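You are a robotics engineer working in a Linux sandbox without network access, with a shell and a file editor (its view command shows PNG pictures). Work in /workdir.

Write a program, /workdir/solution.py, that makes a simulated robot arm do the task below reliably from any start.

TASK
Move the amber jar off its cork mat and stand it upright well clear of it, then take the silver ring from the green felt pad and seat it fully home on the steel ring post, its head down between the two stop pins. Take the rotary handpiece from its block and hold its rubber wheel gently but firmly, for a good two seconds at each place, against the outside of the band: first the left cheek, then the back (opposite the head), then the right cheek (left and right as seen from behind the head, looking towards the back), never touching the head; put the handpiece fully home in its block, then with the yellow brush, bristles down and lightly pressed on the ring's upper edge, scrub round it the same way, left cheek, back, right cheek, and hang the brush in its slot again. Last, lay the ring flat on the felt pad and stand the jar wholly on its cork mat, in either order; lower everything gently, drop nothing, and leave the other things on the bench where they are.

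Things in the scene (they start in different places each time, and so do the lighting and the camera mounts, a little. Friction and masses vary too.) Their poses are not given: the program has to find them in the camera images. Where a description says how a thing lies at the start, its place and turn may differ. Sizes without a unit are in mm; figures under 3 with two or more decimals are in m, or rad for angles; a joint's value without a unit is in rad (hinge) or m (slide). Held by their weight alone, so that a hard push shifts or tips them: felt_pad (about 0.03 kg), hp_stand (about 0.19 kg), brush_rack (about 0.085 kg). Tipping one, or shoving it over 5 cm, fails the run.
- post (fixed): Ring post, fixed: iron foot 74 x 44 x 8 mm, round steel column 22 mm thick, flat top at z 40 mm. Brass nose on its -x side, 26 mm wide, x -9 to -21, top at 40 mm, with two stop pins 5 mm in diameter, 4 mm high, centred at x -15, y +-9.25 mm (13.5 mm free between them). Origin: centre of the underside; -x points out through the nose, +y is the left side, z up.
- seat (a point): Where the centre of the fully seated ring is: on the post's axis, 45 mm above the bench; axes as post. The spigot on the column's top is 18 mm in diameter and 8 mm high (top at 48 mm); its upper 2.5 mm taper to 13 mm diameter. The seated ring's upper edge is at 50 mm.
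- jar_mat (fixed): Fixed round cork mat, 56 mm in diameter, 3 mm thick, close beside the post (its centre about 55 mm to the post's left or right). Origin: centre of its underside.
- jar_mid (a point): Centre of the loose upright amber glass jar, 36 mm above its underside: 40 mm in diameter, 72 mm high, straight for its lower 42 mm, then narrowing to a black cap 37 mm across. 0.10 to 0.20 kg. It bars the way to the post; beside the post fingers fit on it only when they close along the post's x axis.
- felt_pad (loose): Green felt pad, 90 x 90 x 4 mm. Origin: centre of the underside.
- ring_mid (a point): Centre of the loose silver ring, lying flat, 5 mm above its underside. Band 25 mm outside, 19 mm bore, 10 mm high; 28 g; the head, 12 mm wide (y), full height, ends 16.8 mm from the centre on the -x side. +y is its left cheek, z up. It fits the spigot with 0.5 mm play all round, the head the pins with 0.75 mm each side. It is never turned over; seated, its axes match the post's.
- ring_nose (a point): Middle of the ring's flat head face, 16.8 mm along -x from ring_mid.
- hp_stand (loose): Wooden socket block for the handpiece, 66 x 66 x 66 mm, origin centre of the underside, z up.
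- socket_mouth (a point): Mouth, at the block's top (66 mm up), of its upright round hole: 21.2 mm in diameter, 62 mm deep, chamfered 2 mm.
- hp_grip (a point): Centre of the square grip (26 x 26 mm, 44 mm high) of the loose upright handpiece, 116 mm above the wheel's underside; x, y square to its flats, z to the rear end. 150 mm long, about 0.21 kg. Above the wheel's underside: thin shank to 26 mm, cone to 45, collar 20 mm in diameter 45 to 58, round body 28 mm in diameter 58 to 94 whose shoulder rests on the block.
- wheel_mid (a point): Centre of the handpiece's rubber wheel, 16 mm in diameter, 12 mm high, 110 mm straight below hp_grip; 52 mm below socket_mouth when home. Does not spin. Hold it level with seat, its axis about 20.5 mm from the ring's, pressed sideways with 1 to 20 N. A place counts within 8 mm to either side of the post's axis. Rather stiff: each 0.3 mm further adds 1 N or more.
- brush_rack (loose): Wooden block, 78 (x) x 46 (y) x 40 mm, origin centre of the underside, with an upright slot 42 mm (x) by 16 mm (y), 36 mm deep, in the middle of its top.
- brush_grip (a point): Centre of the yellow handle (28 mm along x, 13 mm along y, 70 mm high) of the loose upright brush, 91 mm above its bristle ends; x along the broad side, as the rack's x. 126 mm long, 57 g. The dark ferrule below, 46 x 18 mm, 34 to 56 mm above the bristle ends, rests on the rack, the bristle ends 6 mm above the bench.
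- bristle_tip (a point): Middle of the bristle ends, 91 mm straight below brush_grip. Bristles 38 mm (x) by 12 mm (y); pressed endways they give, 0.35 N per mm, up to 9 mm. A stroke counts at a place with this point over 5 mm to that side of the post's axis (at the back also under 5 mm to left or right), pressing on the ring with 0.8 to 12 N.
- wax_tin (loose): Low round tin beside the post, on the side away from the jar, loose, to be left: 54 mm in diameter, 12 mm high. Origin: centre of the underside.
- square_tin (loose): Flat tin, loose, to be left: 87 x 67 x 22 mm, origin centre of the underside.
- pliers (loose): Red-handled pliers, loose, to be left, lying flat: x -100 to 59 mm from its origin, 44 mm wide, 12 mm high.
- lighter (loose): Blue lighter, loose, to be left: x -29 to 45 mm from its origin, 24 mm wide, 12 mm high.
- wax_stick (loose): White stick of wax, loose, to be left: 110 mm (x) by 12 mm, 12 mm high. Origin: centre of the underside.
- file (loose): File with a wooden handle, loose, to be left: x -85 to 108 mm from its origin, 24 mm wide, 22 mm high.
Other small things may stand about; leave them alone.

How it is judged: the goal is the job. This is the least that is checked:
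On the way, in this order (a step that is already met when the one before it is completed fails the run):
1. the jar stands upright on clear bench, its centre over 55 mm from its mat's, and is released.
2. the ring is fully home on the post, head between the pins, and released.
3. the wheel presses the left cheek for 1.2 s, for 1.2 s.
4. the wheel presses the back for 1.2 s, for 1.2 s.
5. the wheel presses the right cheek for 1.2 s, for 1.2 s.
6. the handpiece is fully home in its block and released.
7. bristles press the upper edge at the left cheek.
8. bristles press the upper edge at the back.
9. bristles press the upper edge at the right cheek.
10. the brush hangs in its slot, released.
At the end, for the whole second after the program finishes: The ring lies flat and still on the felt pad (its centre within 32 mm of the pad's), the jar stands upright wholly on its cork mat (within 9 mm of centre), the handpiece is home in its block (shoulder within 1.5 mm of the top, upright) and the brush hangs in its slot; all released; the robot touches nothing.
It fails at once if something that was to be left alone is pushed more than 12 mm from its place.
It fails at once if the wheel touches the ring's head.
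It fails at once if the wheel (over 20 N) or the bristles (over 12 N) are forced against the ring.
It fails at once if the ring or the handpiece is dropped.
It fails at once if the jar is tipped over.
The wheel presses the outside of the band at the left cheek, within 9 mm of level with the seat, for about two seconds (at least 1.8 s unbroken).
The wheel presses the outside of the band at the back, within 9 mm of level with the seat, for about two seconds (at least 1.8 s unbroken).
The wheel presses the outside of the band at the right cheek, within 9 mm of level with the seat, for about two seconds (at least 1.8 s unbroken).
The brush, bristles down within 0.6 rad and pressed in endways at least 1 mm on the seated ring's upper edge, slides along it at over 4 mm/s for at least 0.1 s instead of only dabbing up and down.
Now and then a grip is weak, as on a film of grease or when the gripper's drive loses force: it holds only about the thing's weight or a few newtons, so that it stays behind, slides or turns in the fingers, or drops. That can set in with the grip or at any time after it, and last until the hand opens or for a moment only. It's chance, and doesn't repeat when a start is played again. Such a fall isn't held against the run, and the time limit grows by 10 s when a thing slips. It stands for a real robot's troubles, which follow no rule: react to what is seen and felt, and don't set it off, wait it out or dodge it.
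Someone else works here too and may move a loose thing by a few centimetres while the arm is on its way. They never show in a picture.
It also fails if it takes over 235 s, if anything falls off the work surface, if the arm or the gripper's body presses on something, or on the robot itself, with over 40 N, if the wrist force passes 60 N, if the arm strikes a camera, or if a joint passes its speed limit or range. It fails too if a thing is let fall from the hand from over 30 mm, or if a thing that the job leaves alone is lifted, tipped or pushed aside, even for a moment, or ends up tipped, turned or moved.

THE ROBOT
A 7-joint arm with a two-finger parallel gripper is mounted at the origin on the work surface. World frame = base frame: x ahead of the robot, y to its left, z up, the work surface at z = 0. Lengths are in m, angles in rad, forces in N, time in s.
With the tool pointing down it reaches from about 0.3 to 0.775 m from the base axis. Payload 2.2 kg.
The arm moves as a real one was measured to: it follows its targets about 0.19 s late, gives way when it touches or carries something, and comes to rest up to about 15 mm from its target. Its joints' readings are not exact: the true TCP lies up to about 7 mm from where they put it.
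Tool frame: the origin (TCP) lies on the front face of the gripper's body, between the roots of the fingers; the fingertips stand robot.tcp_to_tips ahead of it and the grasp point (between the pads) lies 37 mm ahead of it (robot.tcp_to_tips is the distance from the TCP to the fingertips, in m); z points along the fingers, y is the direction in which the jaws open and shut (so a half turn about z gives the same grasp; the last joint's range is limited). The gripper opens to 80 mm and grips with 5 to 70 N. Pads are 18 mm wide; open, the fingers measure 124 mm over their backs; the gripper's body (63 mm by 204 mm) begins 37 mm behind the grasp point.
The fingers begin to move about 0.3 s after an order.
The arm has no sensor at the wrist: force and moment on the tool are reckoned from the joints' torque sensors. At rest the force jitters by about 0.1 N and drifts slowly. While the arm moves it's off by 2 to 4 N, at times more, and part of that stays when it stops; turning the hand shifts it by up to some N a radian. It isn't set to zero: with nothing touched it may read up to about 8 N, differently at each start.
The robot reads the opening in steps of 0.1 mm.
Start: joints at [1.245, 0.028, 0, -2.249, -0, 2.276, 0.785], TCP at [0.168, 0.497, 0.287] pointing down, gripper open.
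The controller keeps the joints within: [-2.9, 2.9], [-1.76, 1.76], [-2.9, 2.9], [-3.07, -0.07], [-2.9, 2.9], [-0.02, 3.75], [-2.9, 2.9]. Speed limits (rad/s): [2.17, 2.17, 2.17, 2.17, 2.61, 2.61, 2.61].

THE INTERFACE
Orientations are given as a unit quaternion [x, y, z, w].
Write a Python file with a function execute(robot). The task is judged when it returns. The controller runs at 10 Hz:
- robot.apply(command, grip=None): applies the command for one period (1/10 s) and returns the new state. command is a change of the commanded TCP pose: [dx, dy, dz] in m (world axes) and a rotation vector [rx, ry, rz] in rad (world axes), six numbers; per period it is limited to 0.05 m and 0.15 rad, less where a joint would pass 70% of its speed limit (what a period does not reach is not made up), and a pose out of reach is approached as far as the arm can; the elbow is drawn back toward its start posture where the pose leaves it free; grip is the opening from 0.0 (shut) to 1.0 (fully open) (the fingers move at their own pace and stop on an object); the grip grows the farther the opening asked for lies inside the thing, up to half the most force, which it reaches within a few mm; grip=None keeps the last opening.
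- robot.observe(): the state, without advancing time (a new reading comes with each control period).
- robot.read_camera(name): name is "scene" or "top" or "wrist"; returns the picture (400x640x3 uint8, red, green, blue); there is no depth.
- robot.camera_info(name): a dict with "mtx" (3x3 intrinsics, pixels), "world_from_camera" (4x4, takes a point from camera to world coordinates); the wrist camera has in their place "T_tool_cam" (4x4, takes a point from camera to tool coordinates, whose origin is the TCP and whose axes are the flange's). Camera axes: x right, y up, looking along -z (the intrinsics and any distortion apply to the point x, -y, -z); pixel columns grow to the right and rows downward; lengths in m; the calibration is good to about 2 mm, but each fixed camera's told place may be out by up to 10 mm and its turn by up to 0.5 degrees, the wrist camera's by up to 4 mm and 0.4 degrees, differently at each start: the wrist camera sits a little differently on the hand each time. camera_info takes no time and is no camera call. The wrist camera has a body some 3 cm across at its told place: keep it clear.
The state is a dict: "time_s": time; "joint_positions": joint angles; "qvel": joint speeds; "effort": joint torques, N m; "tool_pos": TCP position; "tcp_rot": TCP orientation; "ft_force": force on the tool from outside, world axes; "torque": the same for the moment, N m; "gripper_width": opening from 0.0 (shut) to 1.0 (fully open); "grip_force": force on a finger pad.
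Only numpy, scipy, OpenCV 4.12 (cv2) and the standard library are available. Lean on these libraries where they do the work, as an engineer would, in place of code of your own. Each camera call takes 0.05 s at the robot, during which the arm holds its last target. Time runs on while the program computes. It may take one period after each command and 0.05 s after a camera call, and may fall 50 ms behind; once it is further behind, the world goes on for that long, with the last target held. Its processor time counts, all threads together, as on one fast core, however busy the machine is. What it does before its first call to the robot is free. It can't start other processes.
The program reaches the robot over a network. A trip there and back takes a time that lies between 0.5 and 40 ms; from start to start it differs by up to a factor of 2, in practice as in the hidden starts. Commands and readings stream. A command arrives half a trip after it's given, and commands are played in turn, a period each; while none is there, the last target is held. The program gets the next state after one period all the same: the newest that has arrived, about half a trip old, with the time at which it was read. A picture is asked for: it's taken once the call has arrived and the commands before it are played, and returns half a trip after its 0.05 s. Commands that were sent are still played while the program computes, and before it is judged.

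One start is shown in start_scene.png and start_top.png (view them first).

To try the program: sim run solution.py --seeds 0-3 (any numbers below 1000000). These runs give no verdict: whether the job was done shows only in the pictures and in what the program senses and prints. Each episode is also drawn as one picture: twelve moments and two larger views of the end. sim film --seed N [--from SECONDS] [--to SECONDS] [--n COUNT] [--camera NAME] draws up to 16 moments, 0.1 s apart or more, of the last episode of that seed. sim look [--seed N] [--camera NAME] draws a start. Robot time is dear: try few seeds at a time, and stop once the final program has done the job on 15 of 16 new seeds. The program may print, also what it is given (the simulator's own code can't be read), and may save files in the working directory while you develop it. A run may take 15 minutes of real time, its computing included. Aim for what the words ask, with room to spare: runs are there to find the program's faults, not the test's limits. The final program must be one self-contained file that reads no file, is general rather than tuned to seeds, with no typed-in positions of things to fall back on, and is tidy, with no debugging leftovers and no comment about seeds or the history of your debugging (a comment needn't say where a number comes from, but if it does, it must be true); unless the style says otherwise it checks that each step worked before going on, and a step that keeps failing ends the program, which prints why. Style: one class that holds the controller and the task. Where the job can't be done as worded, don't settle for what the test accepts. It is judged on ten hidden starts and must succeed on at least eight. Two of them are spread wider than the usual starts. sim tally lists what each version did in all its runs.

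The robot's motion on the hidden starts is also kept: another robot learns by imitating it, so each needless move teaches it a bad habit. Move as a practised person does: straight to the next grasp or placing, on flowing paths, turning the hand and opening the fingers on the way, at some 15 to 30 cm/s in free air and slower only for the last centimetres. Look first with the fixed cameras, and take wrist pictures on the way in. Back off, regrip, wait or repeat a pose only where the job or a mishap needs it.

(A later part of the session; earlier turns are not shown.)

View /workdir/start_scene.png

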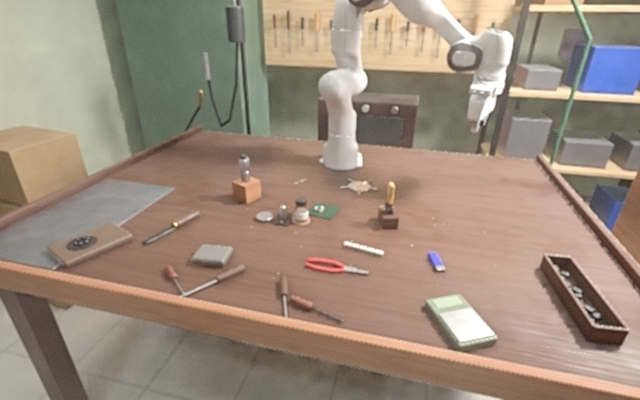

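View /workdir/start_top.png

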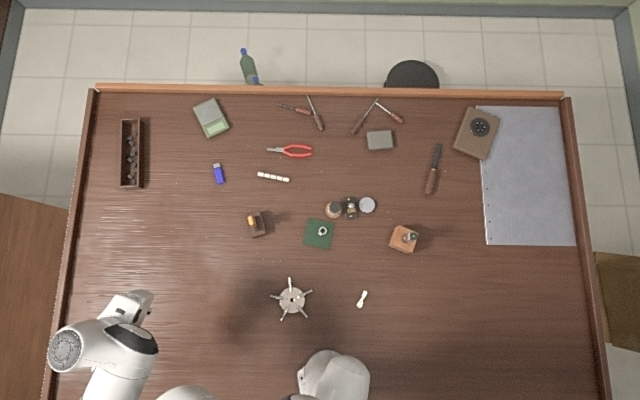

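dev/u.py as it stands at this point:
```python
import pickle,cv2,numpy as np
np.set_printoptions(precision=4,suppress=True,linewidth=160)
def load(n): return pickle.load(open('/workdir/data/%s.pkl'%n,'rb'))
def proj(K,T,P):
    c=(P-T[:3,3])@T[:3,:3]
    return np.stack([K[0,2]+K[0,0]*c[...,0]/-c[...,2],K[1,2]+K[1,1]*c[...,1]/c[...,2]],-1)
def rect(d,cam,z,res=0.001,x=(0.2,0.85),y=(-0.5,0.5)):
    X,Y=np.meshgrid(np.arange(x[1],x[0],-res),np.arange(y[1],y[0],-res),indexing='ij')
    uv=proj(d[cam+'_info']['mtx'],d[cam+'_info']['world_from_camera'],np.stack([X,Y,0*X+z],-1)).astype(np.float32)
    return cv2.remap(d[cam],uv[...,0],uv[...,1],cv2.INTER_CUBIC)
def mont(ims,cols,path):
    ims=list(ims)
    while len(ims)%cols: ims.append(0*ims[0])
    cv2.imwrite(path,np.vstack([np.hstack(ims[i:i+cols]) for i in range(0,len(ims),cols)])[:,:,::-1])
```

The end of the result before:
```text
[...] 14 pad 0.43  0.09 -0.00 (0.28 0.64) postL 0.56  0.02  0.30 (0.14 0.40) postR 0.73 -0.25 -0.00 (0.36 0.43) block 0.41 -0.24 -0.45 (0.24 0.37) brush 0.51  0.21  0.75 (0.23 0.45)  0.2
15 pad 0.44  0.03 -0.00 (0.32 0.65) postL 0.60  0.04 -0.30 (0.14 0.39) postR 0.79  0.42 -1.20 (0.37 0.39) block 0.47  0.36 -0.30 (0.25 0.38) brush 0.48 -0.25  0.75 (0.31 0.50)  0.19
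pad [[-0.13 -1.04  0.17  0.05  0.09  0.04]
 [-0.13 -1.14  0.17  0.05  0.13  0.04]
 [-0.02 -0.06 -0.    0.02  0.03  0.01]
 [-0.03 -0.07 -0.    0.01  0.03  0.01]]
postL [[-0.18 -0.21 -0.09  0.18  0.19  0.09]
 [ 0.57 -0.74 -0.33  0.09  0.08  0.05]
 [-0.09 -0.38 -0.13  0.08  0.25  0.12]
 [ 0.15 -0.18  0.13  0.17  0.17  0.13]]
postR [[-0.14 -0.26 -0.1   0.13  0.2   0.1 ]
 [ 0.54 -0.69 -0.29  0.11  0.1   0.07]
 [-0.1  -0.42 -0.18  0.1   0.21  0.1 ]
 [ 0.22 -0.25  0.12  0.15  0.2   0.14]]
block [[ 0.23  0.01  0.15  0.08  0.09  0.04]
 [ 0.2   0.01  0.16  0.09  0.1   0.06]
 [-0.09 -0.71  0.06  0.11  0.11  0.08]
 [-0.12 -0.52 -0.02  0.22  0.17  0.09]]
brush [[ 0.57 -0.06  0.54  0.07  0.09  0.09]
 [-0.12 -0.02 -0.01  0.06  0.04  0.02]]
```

```bash
cd /workdir/dev; cat > vis.py <<'E'
from types import SimpleNamespace

import cv2
import numpy as np
from scipy.spatial.transform import Rotation

MM = 1e-3


# ---------------------------------------------------------------- frames

def frame(position, yaw=0.0, rotation=None):
    """4x4 pose from a position and either a yaw or a rotation matrix."""
    pose = np.eye(4)
    c, s = np.cos(yaw), np.sin(yaw)
    pose[:3, :3] = [[c, -s, 0], [s, c, 0], [0, 0, 1]] if rotation is None else rotation
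    pose[:3, 3] = position
    return pose


def transform(pose, points):
    return np.asarray(points) @ pose[:3, :3].T + pose[:3, 3]


def yaw_of(pose):
    return np.arctan2(-pose[0, 1], pose[1, 1])


def wrap(angle, period=2 * np.pi):
    return (angle + period / 2) % period - period / 2


# ---------------------------------------------------------------- shapes (sizes in mm)

def rectangle(length, width, x=0.0, y=0.0):
    return np.array([[1, 1], [-1, 1], [-1, -1], [1, -1]]) * [length / 2, width / 2] + [x, y]


def circle(radius, x=0.0, y=0.0, sides=20):
    angles = np.arange(sides) * 2 * np.pi / sides
    return np.c_[x + radius * np.cos(angles), y + radius * np.sin(angles)]


def prism(outline, low, high, edges="top bottom side", spacing=2.5, hollow=False):
    """Upright convex prism, or hole, with sample points on the named edges.

    A sample is a point, the edge's direction and the normals of the two faces that meet there.
    The normals are zero on a sharp edge, which shows even when it is not on the silhouette.
    """
    along = np.roll(outline, -1, axis=0) - outline
    normals = np.c_[along[:, 1], -along[:, 0], np.zeros(len(along))]
    normals /= np.linalg.norm(normals, axis=1, keepdims=True)
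    lines = []
    for i, (corner, step) in enumerate(zip(outline, along)):
        for name, z in (("top", high), ("bottom", low)):
            if name in edges:
                lines.append((np.r_[corner, z], np.r_[step, 0], np.zeros(6)))
        if "side" in edges:
            faces = np.r_[normals[i - 1], normals[i]] * (len(outline) > 4)
            lines.append((np.r_[corner, low], np.r_[0, 0, high - low], faces))
    samples = []
    for start, step, faces in lines:
        length = np.linalg.norm(step)
        count = max(1, round(length / spacing))
        samples += [np.r_[(start + step * (k + 0.5) / count) * MM, step / length, faces] for k in range(count)]
    planes = np.vstack([np.c_[normals, (normals[:, :2] * outline).sum(1) * MM],
                        [0, 0, 1, high * MM], [0, 0, -1, -low * MM]])
    corners = np.vstack([np.c_[outline, np.full(len(outline), z)] for z in (low, high)]) * MM
    return SimpleNamespace(samples=np.reshape(samples, (-1, 12)), solids=[] if hollow else [planes],
                           hulls=[] if hollow else [corners])


def shape(*parts):
    return SimpleNamespace(samples=np.vstack([p.samples for p in parts]),
                           solids=[s for p in parts for s in p.solids],
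                           hulls=[h for p in parts for h in p.hulls])


# ---------------------------------------------------------------- pictures

def project(view, points):
    local = (points - view.pose[:3, 3]) @ view.pose[:3, :3]
    depth = np.maximum(-local[..., 2:], 1e-3)
    return local[..., :2] / depth * [view.mtx[0, 0], -view.mtx[1, 1]] + view.mtx[:2, 2]


def sample(image, pixels):
    return cv2.remap(image, pixels.astype(np.float32), None, cv2.INTER_LINEAR, borderMode=cv2.BORDER_REPLICATE)


EDGE_CHANNELS = np.float32([[0.3, 0.59, 0.11], [4, -4, 0], [0, 4, -4]])


def make_view(image, mtx, pose):
    """A picture with its camera, as brightness and two colour differences, and a mask of hidden pixels."""
    channels = cv2.GaussianBlur(cv2.transform(image.astype(np.float32), EDGE_CHANNELS), (5, 5), 0.9)
    hidden = np.ones(image.shape[:2], np.uint8)
    hidden[4:-4, 4:-4] = 0
    return SimpleNamespace(image=image, channels=channels, mtx=mtx, pose=pose, hidden=hidden)


def behind(view, model, pose):
    """The view with everything that lies behind the model masked out."""
    hidden = view.hidden.copy()
    for corners in model.hulls:
        hull = cv2.convexHull(project(view, transform(pose, corners)).round().astype(np.int32))
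        cv2.fillConvexPoly(hidden, hull, 1)
        cv2.polylines(hidden, [hull], True, 1, 7)
    return SimpleNamespace(**{**vars(view), "hidden": hidden})


def visible_edges(view, model, pose):
    """Edge points and directions, in the model's frame, that the model itself does not hide."""
    eye = transform(np.linalg.inv(pose), view.pose[:3, 3])
    rows = model.samples
    sight = eye - rows[:, :3]
    rows = rows[(sight * rows[:, 6:9]).sum(1) * (sight * rows[:, 9:]).sum(1) <= 0]
    for planes in model.solids:
        room = planes[:, 3] - 0.15 * MM - rows[:, :3] @ planes[:, :3].T
        rate = (eye - rows[:, :3]) @ planes[:, :3].T + 1e-12
        enters = np.where(rate < 0, room / rate, 0).max(1)
        leaves = np.where(rate > 0, room / rate, 1).min(1)
        rows = rows[np.maximum(enters, 0) > leaves]
    return rows[:, :3], rows[:, 3:6]


def edge_pixels(view, pose, points, directions):
    pixels = project(view, transform(pose, points))
    along = project(view, transform(pose, points + directions * MM)) - pixels
    return pixels, along[:, ::-1] * [1, -1] / (np.linalg.norm(along, axis=1, keepdims=True) + 1e-9)


def nudge(pose, change, pivot):
    """The pose shifted along its own axes and turned about a point of its own."""
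    turn = cv2.Rodrigues(np.array(change[3:], float))[0]
    return pose @ frame(change[:3] + pivot - turn @ pivot, rotation=turn)


def find_edges(view, pixels, normals, reach):
    """Distance along each normal to the likeliest edge in the picture, and how clear that edge is (0 to 1)."""
    steps = np.arange(-reach - 2, reach + 3)
    line = pixels[:, None] + steps[:, None] * normals[:, None]
    aside = normals[:, None, ::-1] * [1.5, -1.5]
    profile = sum(sample(view.channels, line + k * aside) for k in (-1, 0, 1)) / 3
    slope = np.linalg.norm(profile[:, 2:] - profile[:, :-2], axis=2) / 2
    before, middle, after = slope[:, :-2], slope[:, 1:-1], slope[:, 2:]
    clarity = ((middle >= before) & (middle > after)) * middle ** 2 / (middle ** 2 + 4.0 ** 2)
    best = (np.arange(len(pixels)), (clarity * middle ** 0.3 * np.exp(-0.5 * (steps[2:-2] / reach) ** 2)).argmax(1))
    fraction = 0.5 * (after - before)[best] / np.maximum((2 * middle - before - after)[best], 1e-6)
    return steps[2:-2][best[1]] + np.clip(fraction, -0.5, 0.5), clarity[best]


def fit(view, model, pose, spread, pivot=(0, 0, 0), reaches=(6, 4, 2, 2)):
    """Lay the model's edges on the picture's, starting from a pose known to within `spread`.

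    Returns the pose and the share of the edges in sight that the picture confirms.
    """
    pivot, spread, change = np.array(pivot, float), np.array(spread, float), np.zeros(6)
    points, directions = visible_edges(view, model, pose)
    for reach in reaches:
        current = nudge(pose, change * spread, pivot)
        pixels, normals = edge_pixels(view, current, points, directions)
        seen = sample(view.hidden, pixels[None])[0] == 0
        if seen.sum() < max(12, 0.2 * len(points)):
            return pose, 0.0
        pixels, normals, lever = pixels[seen], normals[seen], points[seen] - pivot
        offsets, clarity = find_edges(view, pixels, normals, reach)
        axes = np.eye(3)[:, None]
        shifts = ((project(view, transform(current, points[seen] + 1e-5 * axes)) - pixels) * normals).sum(2).T / 1e-5
        jacobian = np.c_[shifts, np.cross(lever, shifts)] * spread
        misses = offsets
        for scale in np.geomspace(reach, reach / 3.5, 4):
            weighted = jacobian.T * (0.5 * clarity / (1 + (misses / scale) ** 2) ** 2)
            step = np.linalg.solve(weighted @ jacobian + np.eye(6), weighted @ offsets - change)
            misses = offsets - jacobian @ step
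        change += step
    return nudge(pose, change * spread, pivot), float(np.mean(clarity * np.exp(-0.5 * misses ** 2)))


def search(view, model, pose, radius, turns, spread):
    """Fit a model that may stand anywhere within `radius` of the pose, turned by any of `turns`."""
    small = cv2.pyrDown(view.channels)
    dx, dy = (cv2.Sobel(small, cv2.CV_32F, *order, scale=1 / 16) for order in ((1, 0), (0, 1)))
    total = np.ones((1, 3), np.float32)
    xx, yy, xy = (cv2.transform(product, total) for product in (dx * dx, dy * dy, dx * dy))
    field = np.dstack([xx - yy, 2 * xy]) / (xx + yy + 4.0 ** 2)[..., None]
    field[view.hidden[::2, ::2] > 0] = 0
    field = cv2.GaussianBlur(field, (5, 5), 0.8)
    stride = 3.5 * np.linalg.norm(transform(pose, model.samples[:, :3].mean(0)) - view.pose[:3, 3]) / view.mtx[0, 0]
    ticks = np.arange(-int(radius / stride), int(radius / stride) + 1) * stride
    shifts = np.stack(np.meshgrid(ticks, ticks, [0.0]), -1).reshape(-1, 3)
    shifts = shifts[np.linalg.norm(shifts, axis=1) <= radius]
    camera = (view.mtx @ (view.pose[:3, :3] * [1, -1, -1]).T * [[0.5], [0.5], [1]]).astype(np.float32)
    moved = camera @ shifts.T.astype(np.float32)
    candidates = []
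    for turn in turns:
        turned = frame(pose[:3, 3], turn) @ frame((0, 0, 0), rotation=pose[:3, :3])
        points, directions = (a[::len(a) // 90 + 1] for a in visible_edges(view, model, turned))
        nx, ny = edge_pixels(view, turned, points, directions)[1].T.astype(np.float32)
        u, v, w = moved[:, :, None] + (camera @ (transform(turned, points) - view.pose[:3, 3]).T.astype(np.float32))[:, None]
        agreement = cv2.remap(field, u / w, v / w, cv2.INTER_NEAREST).reshape(len(shifts), -1)
        scores = agreement @ np.c_[nx * nx - ny * ny, 2 * nx * ny].ravel() / len(points)
        for _ in range(2):
            best = scores.argmax()
            candidates.append((scores[best], frame(shifts[best]) @ turned))
            scores[np.linalg.norm(shifts - shifts[best], axis=1) < 2.5 * stride] = -1
    candidates.sort(key=lambda c: -c[0])
    return max((fit(view, model, start, spread) for _, start in candidates[:3]), key=lambda result: result[1])
E
cat > dbg.py <<'E'
from u import *
def overlay(V,view,items,size=640,pad=25):
    px=[V.edge_pixels(view,p,*V.visible_edges(view,m,p))[0] for m,p in items];a=np.clip(np.vstack(px),0,[640,400])
    c=(a.min(0)+a.max(0))/2;w=(a.max(0)-a.min(0)).max()+pad;s=size/w
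    M=np.array([[s,0,size/2-s*c[0]],[0,s,size/2-s*c[1]]]);im=cv2.warpAffine(view.image,M,(size,size),flags=cv2.INTER_CUBIC)
    for p in np.vstack(px):
        h=V.sample(view.hidden,p[None,None])[0,0]
        cv2.circle(im,tuple(int(x) for x in (M@np.r_[p,1]*16)),20,(0,0,255) if h else (255,0,0),-1,cv2.LINE_AA,4)
    return im
def back(view,uv,z,ax=2):
    d=view.pose[:3,:3]@[(uv[0]-view.mtx[0,2])/view.mtx[0,0],-(uv[1]-view.mtx[1,2])/view.mtx[0,0],-1];o=view.pose[:3,3]
    return o+d*(z-o[ax])/d[ax]
E
cat > t1.py <<'E'
from dbg import *; import vis as V; from vis import *
import time
from scipy.optimize import least_squares
d=load('s0');K=d['wrist_info']['mtx'];TC=d['wrist_info']['T_tool_cam']
L=lambda x,y:(170+x/8-.5,280+y/8-.5);Rr=lambda x,y:(480+(x-880)/8-.5,280+y/8-.5)
obs=np.array([L(340,103),L(474,103),L(210,345),L(368,345),L(410,752),Rr(1455,92),Rr(1315,102),Rr(1575,333),Rr(1455,735),Rr(1760,333)])
def f(x):
    w,zb,yb,yo=x[3:];T=TC.copy();T[:3,3]+=x[:3]*MM;zt=46.2
    P=np.array([[w,-yo,zt],[w,-yb,zt],[w,-yo,zb],[w,-yb,zb],[-w,-yb,zb],[w,yo,zt],[w,yb,zt],[w,yb,zb],[-w,yb,zb],[w,yo,zb]])*MM
    return np.r_[(proj(K,T,P)-obs).ravel(),(w-8.75)*10]
r=least_squares(f,[0,0,0,9,28,47,52]);print(r.x,r.fun.round(1))
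E
python3 t1.py
```

```text
[-0.1312 -1.0909  7.8372  8.75   32.205  47.6407 53.2583] [-0.4 -0.5  0.8 -0.5 -1.1 -0.6 -0.1 -0.6  0.9 -0.9  0.5  0.8  0.1 -0.4  0.5  0.8  0.9  1.1 -1.9  0.8  0. ]
```

```bash
cd /workdir/dev; cat > t2.py <<'E'
from dbg import *; import vis as V; from vis import *
from scipy.optimize import least_squares
d=load('s0');K=d['wrist_info']['mtx'];TC=d['wrist_info']['T_tool_cam']
print([np.abs(load('s%d'%s)['wrist_info']['T_tool_cam']-TC).max() for s in range(4)])
log,pics=load('p1');print(sorted(set(round(l[2]['gripper_width']*80.5,3) for l in log)))
def fingers(g,op):
    w,zb,yb,yo,zt=g;h=op*40;rows=[]
    for s in (1,-1):
        for a,b in (((w,2,zt),(w,yo-.7,zt)),((w,yb,zt-1),(w,yb,zb+1)),((w,yo,zt-1),(w,yo,zb+1)),((w-1,yb,zb),(1-w,yb,zb)),((-w,1.5,zb),(-w,yb-1,zb))):
            a,b=[np.array([p[0],s*(h+p[1]),p[2]]) for p in (a,b)]
            rows+=[np.r_[p*MM,(b-a)/np.linalg.norm(b-a),np.zeros(6)] for p in np.linspace(a,b,10)]
    return SimpleNamespace(samples=np.array(rows),solids=[],hulls=[])
data=[(load('s%d'%s)['wrist'],1.0007,s) for s in range(16)]+[(p[1],p[2]['gripper_width'],0) for p in (pics[3],pics[4],pics[8])]
views=[make_view(i,K,TC) for i,_,_ in data]
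g=np.array([8.75,32.2,7.64,13.26,46.2]);ts=[]
for v in views[:16]:
    r=max((fit(v,fingers(g,1),frame(np.array([x,y,-7.8])*MM),[.004]*3+[1e-6]*3,reaches=(10,6,4,2,2)) for x in (-3,0,3) for y in (-3,0,3)),key=lambda r:r[1]);ts.append(r[0][:3,3]*1e3)
ts=np.array(ts)
for it in range(5):
    obs=[]
    for v,(_,op,s) in zip(views,data):
        m=fingers(g,op).samples;px,n=edge_pixels(v,frame(ts[s]*MM),m[:,:3],m[:,3:6]);o,c=find_edges(v,px,n,(14 if op<.9 and it==0 else 3));obs.append((px+n*o[:,None],n,c))
    def f(x):
        t=x[5:].reshape(-1,3)
        return np.r_[np.concatenate([((project(v,fingers(x[:5],op).samples[:,:3]+t[s]*MM)-p)*n).sum(1)*c for v,(_,op,s),(p,n,c) in zip(views,data,obs)]),(x[4]-46.2)*100]
    r=least_squares(f,np.r_[g,ts.ravel()],loss='soft_l1',max_nfev=15);g=r.x[:5];ts=r.x[5:].reshape(-1,3);print(g,ts.mean(0),ts.std(0),r.fun.std())
print(ts.round(1)); print(np.median(r.fun[:-1].reshape(19,10,10),axis=(0,2)))
mont([overlay(V,views[i],[(fingers(g,data[i][1]),frame(ts[data[i][2]]*MM))],900) for i in (1,17)],2,'/tmp/a.png')
E
python3 t2.py
```

View /tmp/a.png

```text
[np.float64(0.0), np.float64(5.214295594260787e-06), np.float64(9.367943465385387e-06), np.float64(2.5524884895017363e-06)]
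[26.578, 26.852, 29.044, 30.003, 38.223, 39.045, 48.224, 48.361, 48.498, 48.909, 50.005, 58.225, 58.91, 68.089, 68.911, 77.131, 78.09, 80.145, 80.419, 80.556]
[ 9.1628 32.8324  8.5107 13.9381 46.2   ] [ 0.2236  0.0041 -6.4443] [1.6005 1.6166 1.532 ] 0.921996225528488
[ 9.1824 32.9087  8.5639 13.9379 46.2   ] [ 0.1772  0.0052 -6.417 ] [1.5856 1.6133 1.5903] 0.9067700857857821
[ 9.2368 32.9592  8.668  14.0312 46.2   ] [ 0.0109  0.0481 -6.2383] [1.5709 1.6126 1.6971] 0.8478185861093372
[ 9.2598 32.9686  8.7497 14.1021 46.2   ] [-0.0928  0.0729 -6.1203] [1.5717 1.6102 1.7061] 0.831682923581268
[ 9.2657 32.9774  8.756  14.1073 46.2   ] [-0.1049  0.0744 -6.1118] [1.5712 1.6084 1.7056] 0.8330978652532023
[[-1.5  1.5 -6.4]
 [-1.2 -2.3 -5.7]
 [-2.6  0.6 -4.9]
 [ 0.9  0.5 -6.9]
 [ 1.3  0.4 -2.1]
 [ 3.   0.9 -9.1]
 [ 0.6  1.5 -8. ]
 [ 0.8 -1.2 -6.5]
 [-0.3 -1.6 -6.6]
 [ 0.3  1.8 -6.3]
 [-1.9 -2.2 -3.4]
 [-2.7  1.1 -4.1]
 [ 1.7  0.1 -7.4]
 [ 0.1  2.1 -6.9]
 [-1.3  1.3 -6. ]
 [ 1.2 -3.2 -7.4]]
[ 0.0217  0.4509 -0.059  -0.1539 -0.0726 -0.0978  0.6966  0.0512 -1.0035 -0.0005]
```

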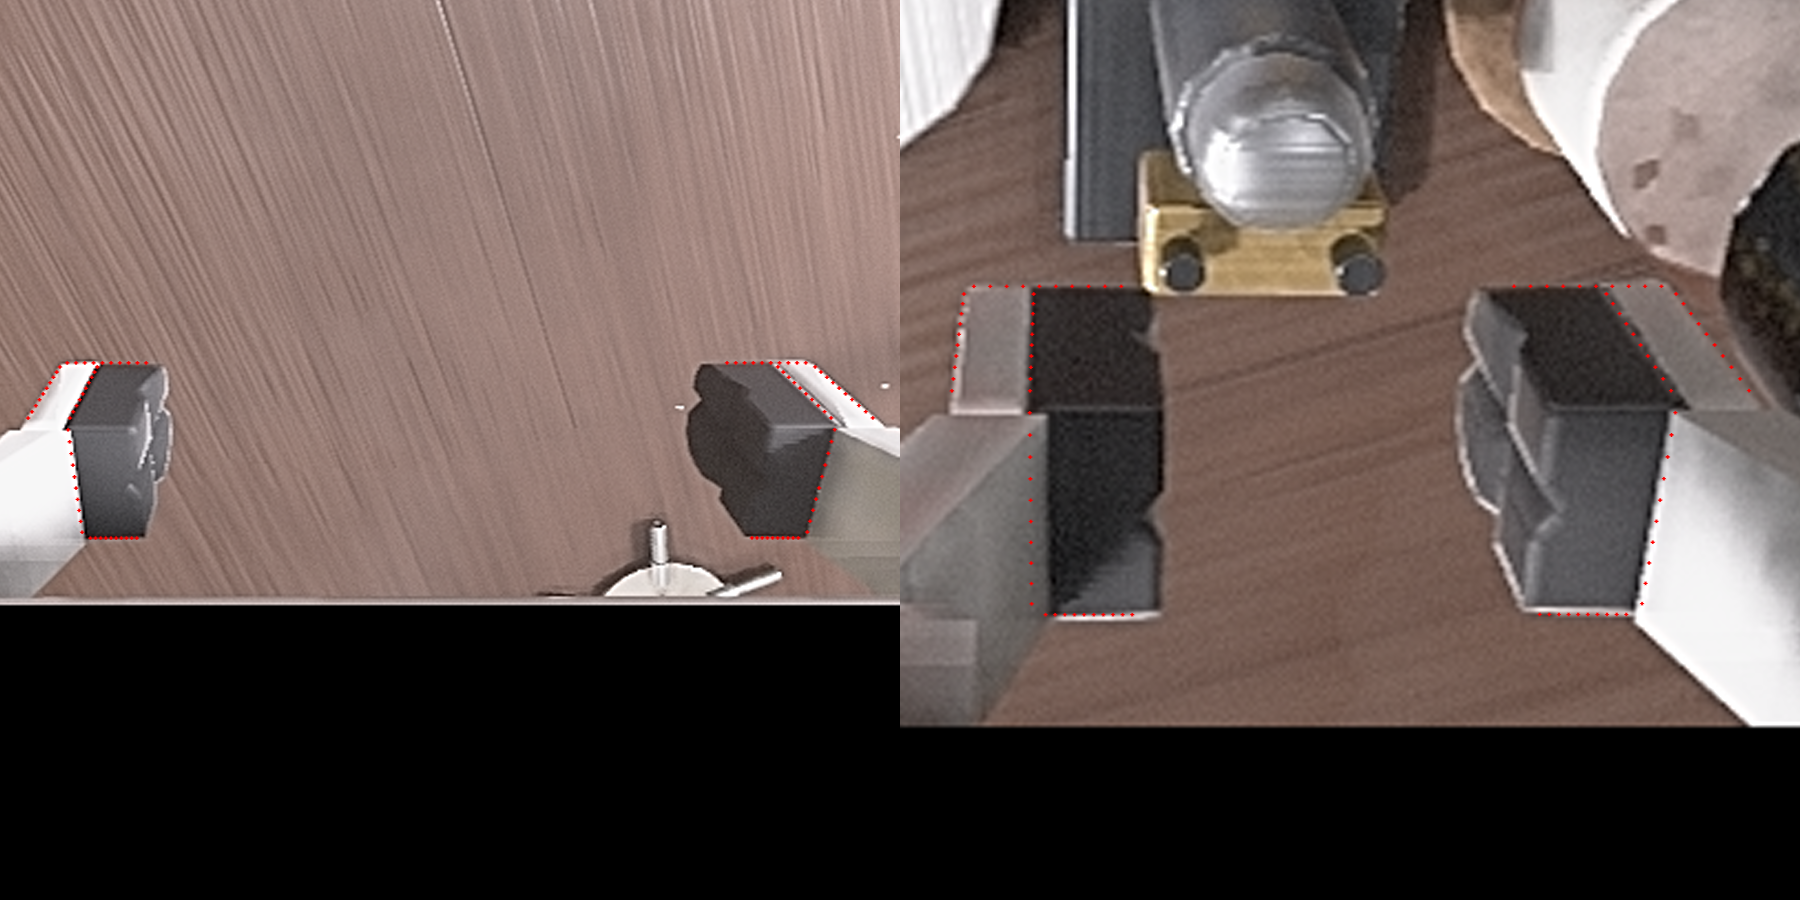

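```bash
cd /workdir/dev; python3 - <<'E'
t=open('t2.py').read()
a=t.index("    w,zb,yb");b=t.index("            a,b=[np")
t=t[:a]+"    h=op*40;rows=[]\n    for s in (1,-1):\n        for a,b in g.reshape(-1,2,3):\n"+t[b:]
t=t.replace("g=np.array([8.75,32.2,7.64,13.26,46.2]);","w,zb,yb,yo,zt=9.2,26.8,8.7,14.1,40;g=g0=np.ravel((((w,2,zt),(w,yo-.7,zt)),((w,yb,zt-1),(w,yb,zb+1)),((w,yo,zt-1),(w,yo,zb+1)),((w-1,yb-.7,zb),(1-w,yb-.7,zb)),((-w,1.5,zb),(-w,yb-1.5,zb))));").replace("-7.8]","0]")
t=t.replace("x[5:]","x[30:]").replace("x[:5]","x[:30]").replace("(x[4]-46.2)*100","(x[:30]-g0)*.5,t.mean(0)*100").replace("r.fun[:-1]","r.fun[:-33]").replace("print(g,","print(g.round(2).reshape(-1,6).tolist() if it==4 else '',").replace("14 if op<.9 and it==0 else 3","3")
open('t2.py','w').write(t)
E
python3 t2.py
```

```text
[np.float64(0.0), np.float64(5.214295594260787e-06), np.float64(9.367943465385387e-06), np.float64(2.5524884895017363e-06)]
[26.578, 26.852, 29.044, 30.003, 38.223, 39.045, 48.224, 48.361, 48.498, 48.909, 50.005, 58.225, 58.91, 68.089, 68.911, 77.131, 78.09, 80.145, 80.419, 80.556]
 [ 0.     -0.0003 -0.    ] [1.5942 1.6059 1.5568] 0.6152234306175438
 [ 0.      0.0021 -0.    ] [1.5898 1.5886 1.5841] 0.5583490822457023
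 [ 0.      0.0024 -0.0001] [1.5808 1.5929 1.5869] 0.5540249599715446
 [ 0.      0.0025 -0.0001] [1.5699 1.5942 1.5944] 0.5479744040980015
[[10.57, 2.84, 37.99, 8.36, 12.63, 42.11], [8.56, 9.19, 38.98, 8.76, 9.17, 27.79], [9.33, 13.93, 39.01, 9.46, 13.87, 27.81], [8.2, 7.71, 25.86, -8.2, 7.66, 25.79], [-8.24, 1.54, 26.2, -8.42, 7.24, 26.18]] [ 0.      0.0027 -0.0001] [1.5672 1.5947 1.5948] 0.552863010190428
[[-1.4  1.6 -0.6]
 [-1.  -2.5  0. ]
 [-2.4  0.5  0.7]
 [ 1.   0.3 -1.2]
 [ 1.4  0.2  3.5]
 [ 3.1  1.   2.3]
 [ 0.8  1.3 -2.3]
 [ 0.8 -1.  -0.5]
 [-0.3 -1.5 -0.6]
 [ 0.4  1.7 -0.6]
 [-1.7 -2.3  2.3]
 [-2.6  0.9  1.6]
 [ 1.8 -0.  -1.6]
 [ 0.2  1.9 -1.1]
 [-1.2  1.2 -0.2]
 [ 1.3 -3.4 -1.7]]
[-0.0291 -0.0039 -0.0388  0.0328 -0.1588 -0.079  -0.0296 -0.0361 -0.0417 -0.0508]
```

```bash
cd /workdir/dev; cat > models.py <<'E'
from vis import *
#CUT

def finger_edges(opening):
    """Straight edges of the two fingertips that face the wrist camera, in the tool frame."""
    lines = [((9.4, 2, 39.9), (9.4, 8, 39.9)), ((9.4, 9.7, 40.5), (9.4, 13.3, 40.5)),
             ((8.6, 9.2, 39), (8.75, 9.2, 27.8)), ((9.35, 13.9, 39), (9.45, 13.9, 27.8)),
             ((8.2, 7.7, 25.8), (-8.2, 7.7, 25.8)), ((-8.3, 1.5, 26.2), (-8.3, 7.2, 26.2))]
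    samples = []
    for side in (1, -1):
        for start, end in (np.array(lines) + [0, opening / MM / 2, 0]) * [1, side, 1]:
            direction = (end - start) / np.linalg.norm(end - start)
            samples += [np.r_[point * MM, direction, np.zeros(6)] for point in np.linspace(start, end, 10)]
    return SimpleNamespace(samples=np.array(samples), solids=[], hulls=[])


def hand_shape(opening):
    """Rough solid of the fingers and the palm in the tool frame, for masking what they hide."""
    parts = [prism(rectangle(42, 200), -5, 0, "")]
    for side in (1, -1):
        for width, near, far, low, high in ((18, 0, 14, 26, 40), (9, 0, 14, 40, 46), (20, 8, 27, 0, 26)):
            parts.append(prism(rectangle(width, far - near, 0, side * (opening / MM + near + far) / 2), low, high, ""))
    return shape(*parts)


def ring_shape(base=0.0):
    outer, inner = circle(12.6, sides=16), circle(9.5, sides=16)
    wall = [prism(np.array([inner[i - 1], outer[i - 1], outer[i], inner[i]]), base, base + 10, "") for i in range(16)]
    parts = shape(prism(outer, base, base + 10, spacing=1.6, hollow=True),
                  prism(inner, base, base + 10, "top bottom", spacing=1.6, hollow=True),
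                  prism(rectangle(6.8, 12, -13.4), base, base + 10, spacing=0.7), *wall)
    x, y = parts.samples[:, :2].T / MM
    parts.samples = parts.samples[(x < -13) | (x > -9.8) | (abs(y) > 6.1) | ((abs(y) > 5.9) & (x < -11.2))]
    return parts


RING = ring_shape()
PAD = prism(rectangle(90, 90), 0, 4, "top bottom", spacing=4)
POST = shape(prism(rectangle(74, 44), 0, 8, "top"), prism(circle(11), 8, 40, "top"),
             prism(circle(9), 40, 45.5, "top"), prism(circle(6.5), 45.5, 48, ""),
             prism(rectangle(12, 26, -15), 28, 40, "top", spacing=1.2),
             *(prism(circle(2.5, -15, y, 12), 40, 44, "top bottom") for y in (-9.25, 9.25)),
             *(prism(circle(4, x), 8, 10, "top") for x in (-29, 29)))
MAT = prism(circle(28), 0, 3, "top")
JAR = shape(prism(circle(20), 0, 42, "bottom side"), prism(circle(18.5), 58, 72))
BLOCK = shape(prism(rectangle(66, 66), 0, 66, spacing=4), prism(circle(12.6), 64, 66, "top", hollow=True))
HANDPIECE = shape(prism(circle(8), 0, 12, spacing=1.5), prism(circle(10), 45, 58, ""),
                  prism(circle(14), 58, 94, "bottom side"), prism(rectangle(26, 26), 94, 138),
                  prism(circle(12), 138, 150, "top side"), prism(circle(4.5), 150, 152, "top"))
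RACK = shape(prism(rectangle(78, 46), 0, 40, spacing=4), prism(rectangle(42, 16), 4, 40, "top", hollow=True))
BRUSH = shape(prism(rectangle(38, 12), 0, 34, "bottom side"), prism(rectangle(46, 18), 34, 56),
              prism(rectangle(28, 13), 56, 126))
E
cat > t3.py <<'E'
from dbg import *; import vis as V; from models import *
import time,itertools
d=load('s0');K=d['wrist_info']['mtx'];TC=d['wrist_info']['T_tool_cam']
def calib(im):
    v=make_view(im,K,TC);m=finger_edges(.08)
    return max((fit(v,m,frame(np.array(x)*MM),[.004]*3+[.002]*3,TC[:3,3]) for x in itertools.product((-2.5,0,2.5),repeat=3)),key=lambda r:r[1])
if __name__=='__main__':
  for s in range(16):
    t=time.time();p,q=calib(load('s%d'%s)['wrist']);print(s,((np.linalg.inv(p)@TC)-TC)[:3,3]*1e3,round(q,2),round(time.time()-t,3))
  C=np.linalg.inv(calib(d['wrist'])[0])@TC
  log,pics=load('p1');ims=[]
  for i,n,p,z in [(0,'BLOCK',(.473,.365,0),0),(1,'BLOCK',(.473,.365,0),0),(1,'HANDPIECE',(.473,.365,0),.008),(2,'POST',(.59,.06,-.3),0),(3,'POST',(.59,.06,-.3),0),(4,'POST',(.59,.06,-.3),0),(6,'POST',(.59,.06,-.3),0),(3,'JAR',(.57,0,0),.003),(6,'JAR',(.57,0,0),.003),(7,'RING',(.5,-.09,0),.004),(8,'RING',(.5,-.09,0),.004),(8,'PAD',(.5,-.09,0),0),(9,'BRUSH',(.39,-.27,0),.006),(10,'BRUSH',(.39,-.27,0),.006),(10,'RACK',(.39,-.27,0),0),(6,'MAT',(.57,0,0),0)]:
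    s=pics[i][2];t=time.time();T=frame(s['tool_pos'],rotation=Rotation.from_quat(s['tcp_rot']).as_matrix());v=behind(make_view(pics[i][1],K,T@C),hand_shape(s['gripper_width']*.08),T);t1=time.time()
    m=globals()[n];P,q=search(v,m,frame((*p[:2],z),p[2]),.04,np.arange(-.75,.8,.15) if n not in('JAR','MAT') else [0],[.01,.01,.01,.003,.003,.2])
    print(i,n,P[:3,3]*1e3-[0,0,z*1e3],round(np.degrees(yaw_of(P)),1),round(q,2),round(t1-t,3),round(time.time()-t1,3));ims.append(overlay(V,v,[(m,P)],500))
  mont(ims,4,'/tmp/a.png')
E
OMP_NUM_THREADS=1 OPENBLAS_NUM_THREADS=1 python3 t3.py
```

View /tmp/a.png

```text
0 [ 1.4545 -1.5466  0.603 ] 0.8 0.069
1 [1.0386 2.4851 0.0095] 0.93 0.076
2 [ 2.374  -0.5365 -0.7604] 0.92 0.084
3 [-0.945  -0.3356  1.2362] 0.91 0.069
4 [-1.3636 -0.1442 -3.4484] 0.85 0.063
5 [-3.0584 -1.0633 -2.2953] 0.88 0.074
6 [-0.5917 -1.3173  2.282 ] 0.86 0.075
7 [-0.7249  1.0766  0.5943] 0.87 0.066
8 [0.266  1.4449 0.4644] 0.85 0.069
9 [-0.4534 -1.6951  0.6364] 0.92 0.064
10 [ 1.7943  2.3232 -2.27  ] 0.92 0.066
11 [ 2.5057 -1.0079 -1.4665] 0.85 0.075
12 [-1.792   0.0252  1.6712] 0.92 0.067
13 [-0.3979 -2.0245  1.37  ] 0.91 0.066
14 [ 1.2688 -1.2187  0.2452] 0.92 0.076
15 [-1.3254  3.3695  1.7252] 0.92 0.071
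0 BLOCK [469.31   365.0691   5.607 ] 10.0 0.61 0.011 0.036
1 BLOCK [467.8065 365.7011   5.0421] 10.2 0.63 0.004 0.02
1 HANDPIECE [463.369  365.9341  -0.5888] 9.4 0.5 0.004 0.03
2 POST [588.7644  55.2672   0.613 ] -17.9 0.77 0.002 0.035
3 POST [587.6831  57.2233   1.8889] -17.6 0.73 0.003 0.034
4 POST [587.1228  57.6922   2.1751] -17.4 0.67 0.003 0.04
6 POST [587.0089  56.9581   2.5285] -17.7 0.66 0.003 0.044
3 JAR [568.3536   4.3007   1.9618] -2.6 0.62 0.003 0.007
6 JAR [572.2555   1.7779   1.2277] 3.5 0.59 0.003 0.008
7 RING [493.7457 -91.492    0.6694] -1.2 0.88 0.002 0.03
8 RING [493.3548 -89.3028   1.4703] -1.0 0.85 0.004 0.039
8 PAD [496.6345 -93.4134   3.1577] -11.4 0.81 0.003 0.024
9 BRUSH [ 378.2191 -275.473    -9.3718] -18.1 0.65 0.004 0.023
10 BRUSH [ 376.3406 -273.5269   -8.5579] -18.5 0.66 0.004 0.023
10 RACK [ 357.228  -280.1235   -5.5541] 3.6 0.36 0.003 0.022
6 MAT [570.8431   2.746    2.5038] 3.4 0.64 0.003 0.008
```

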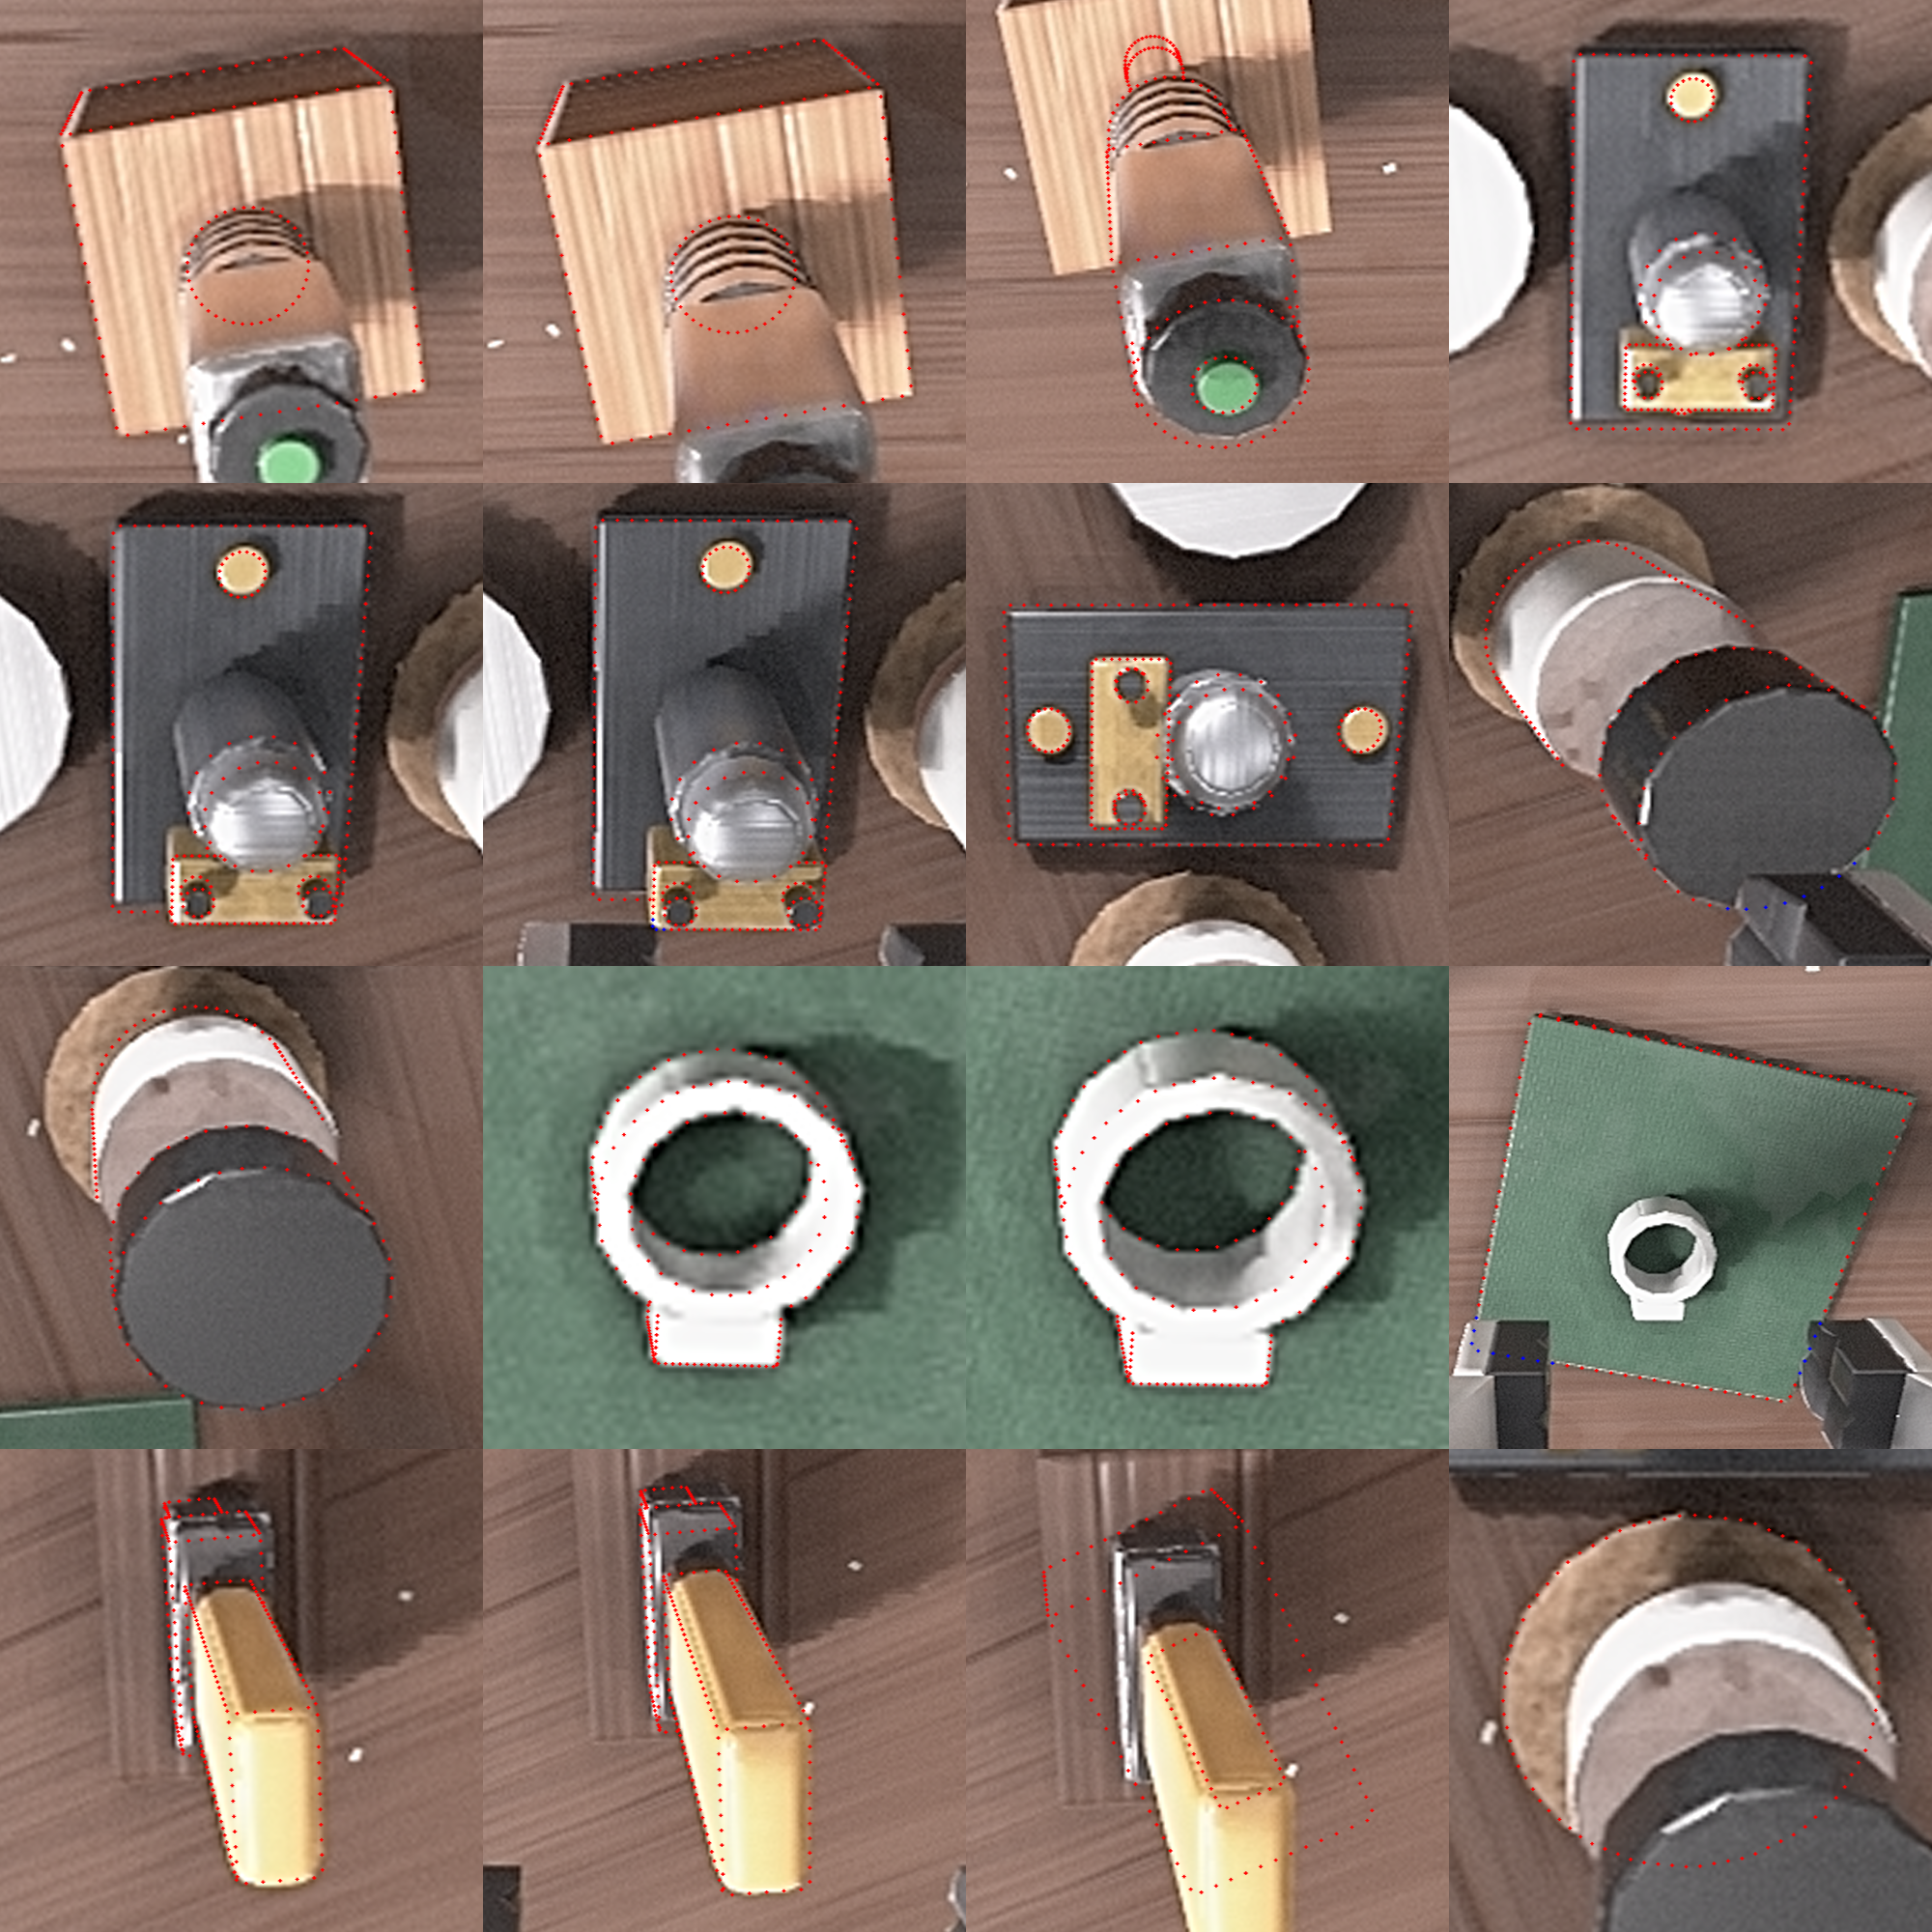

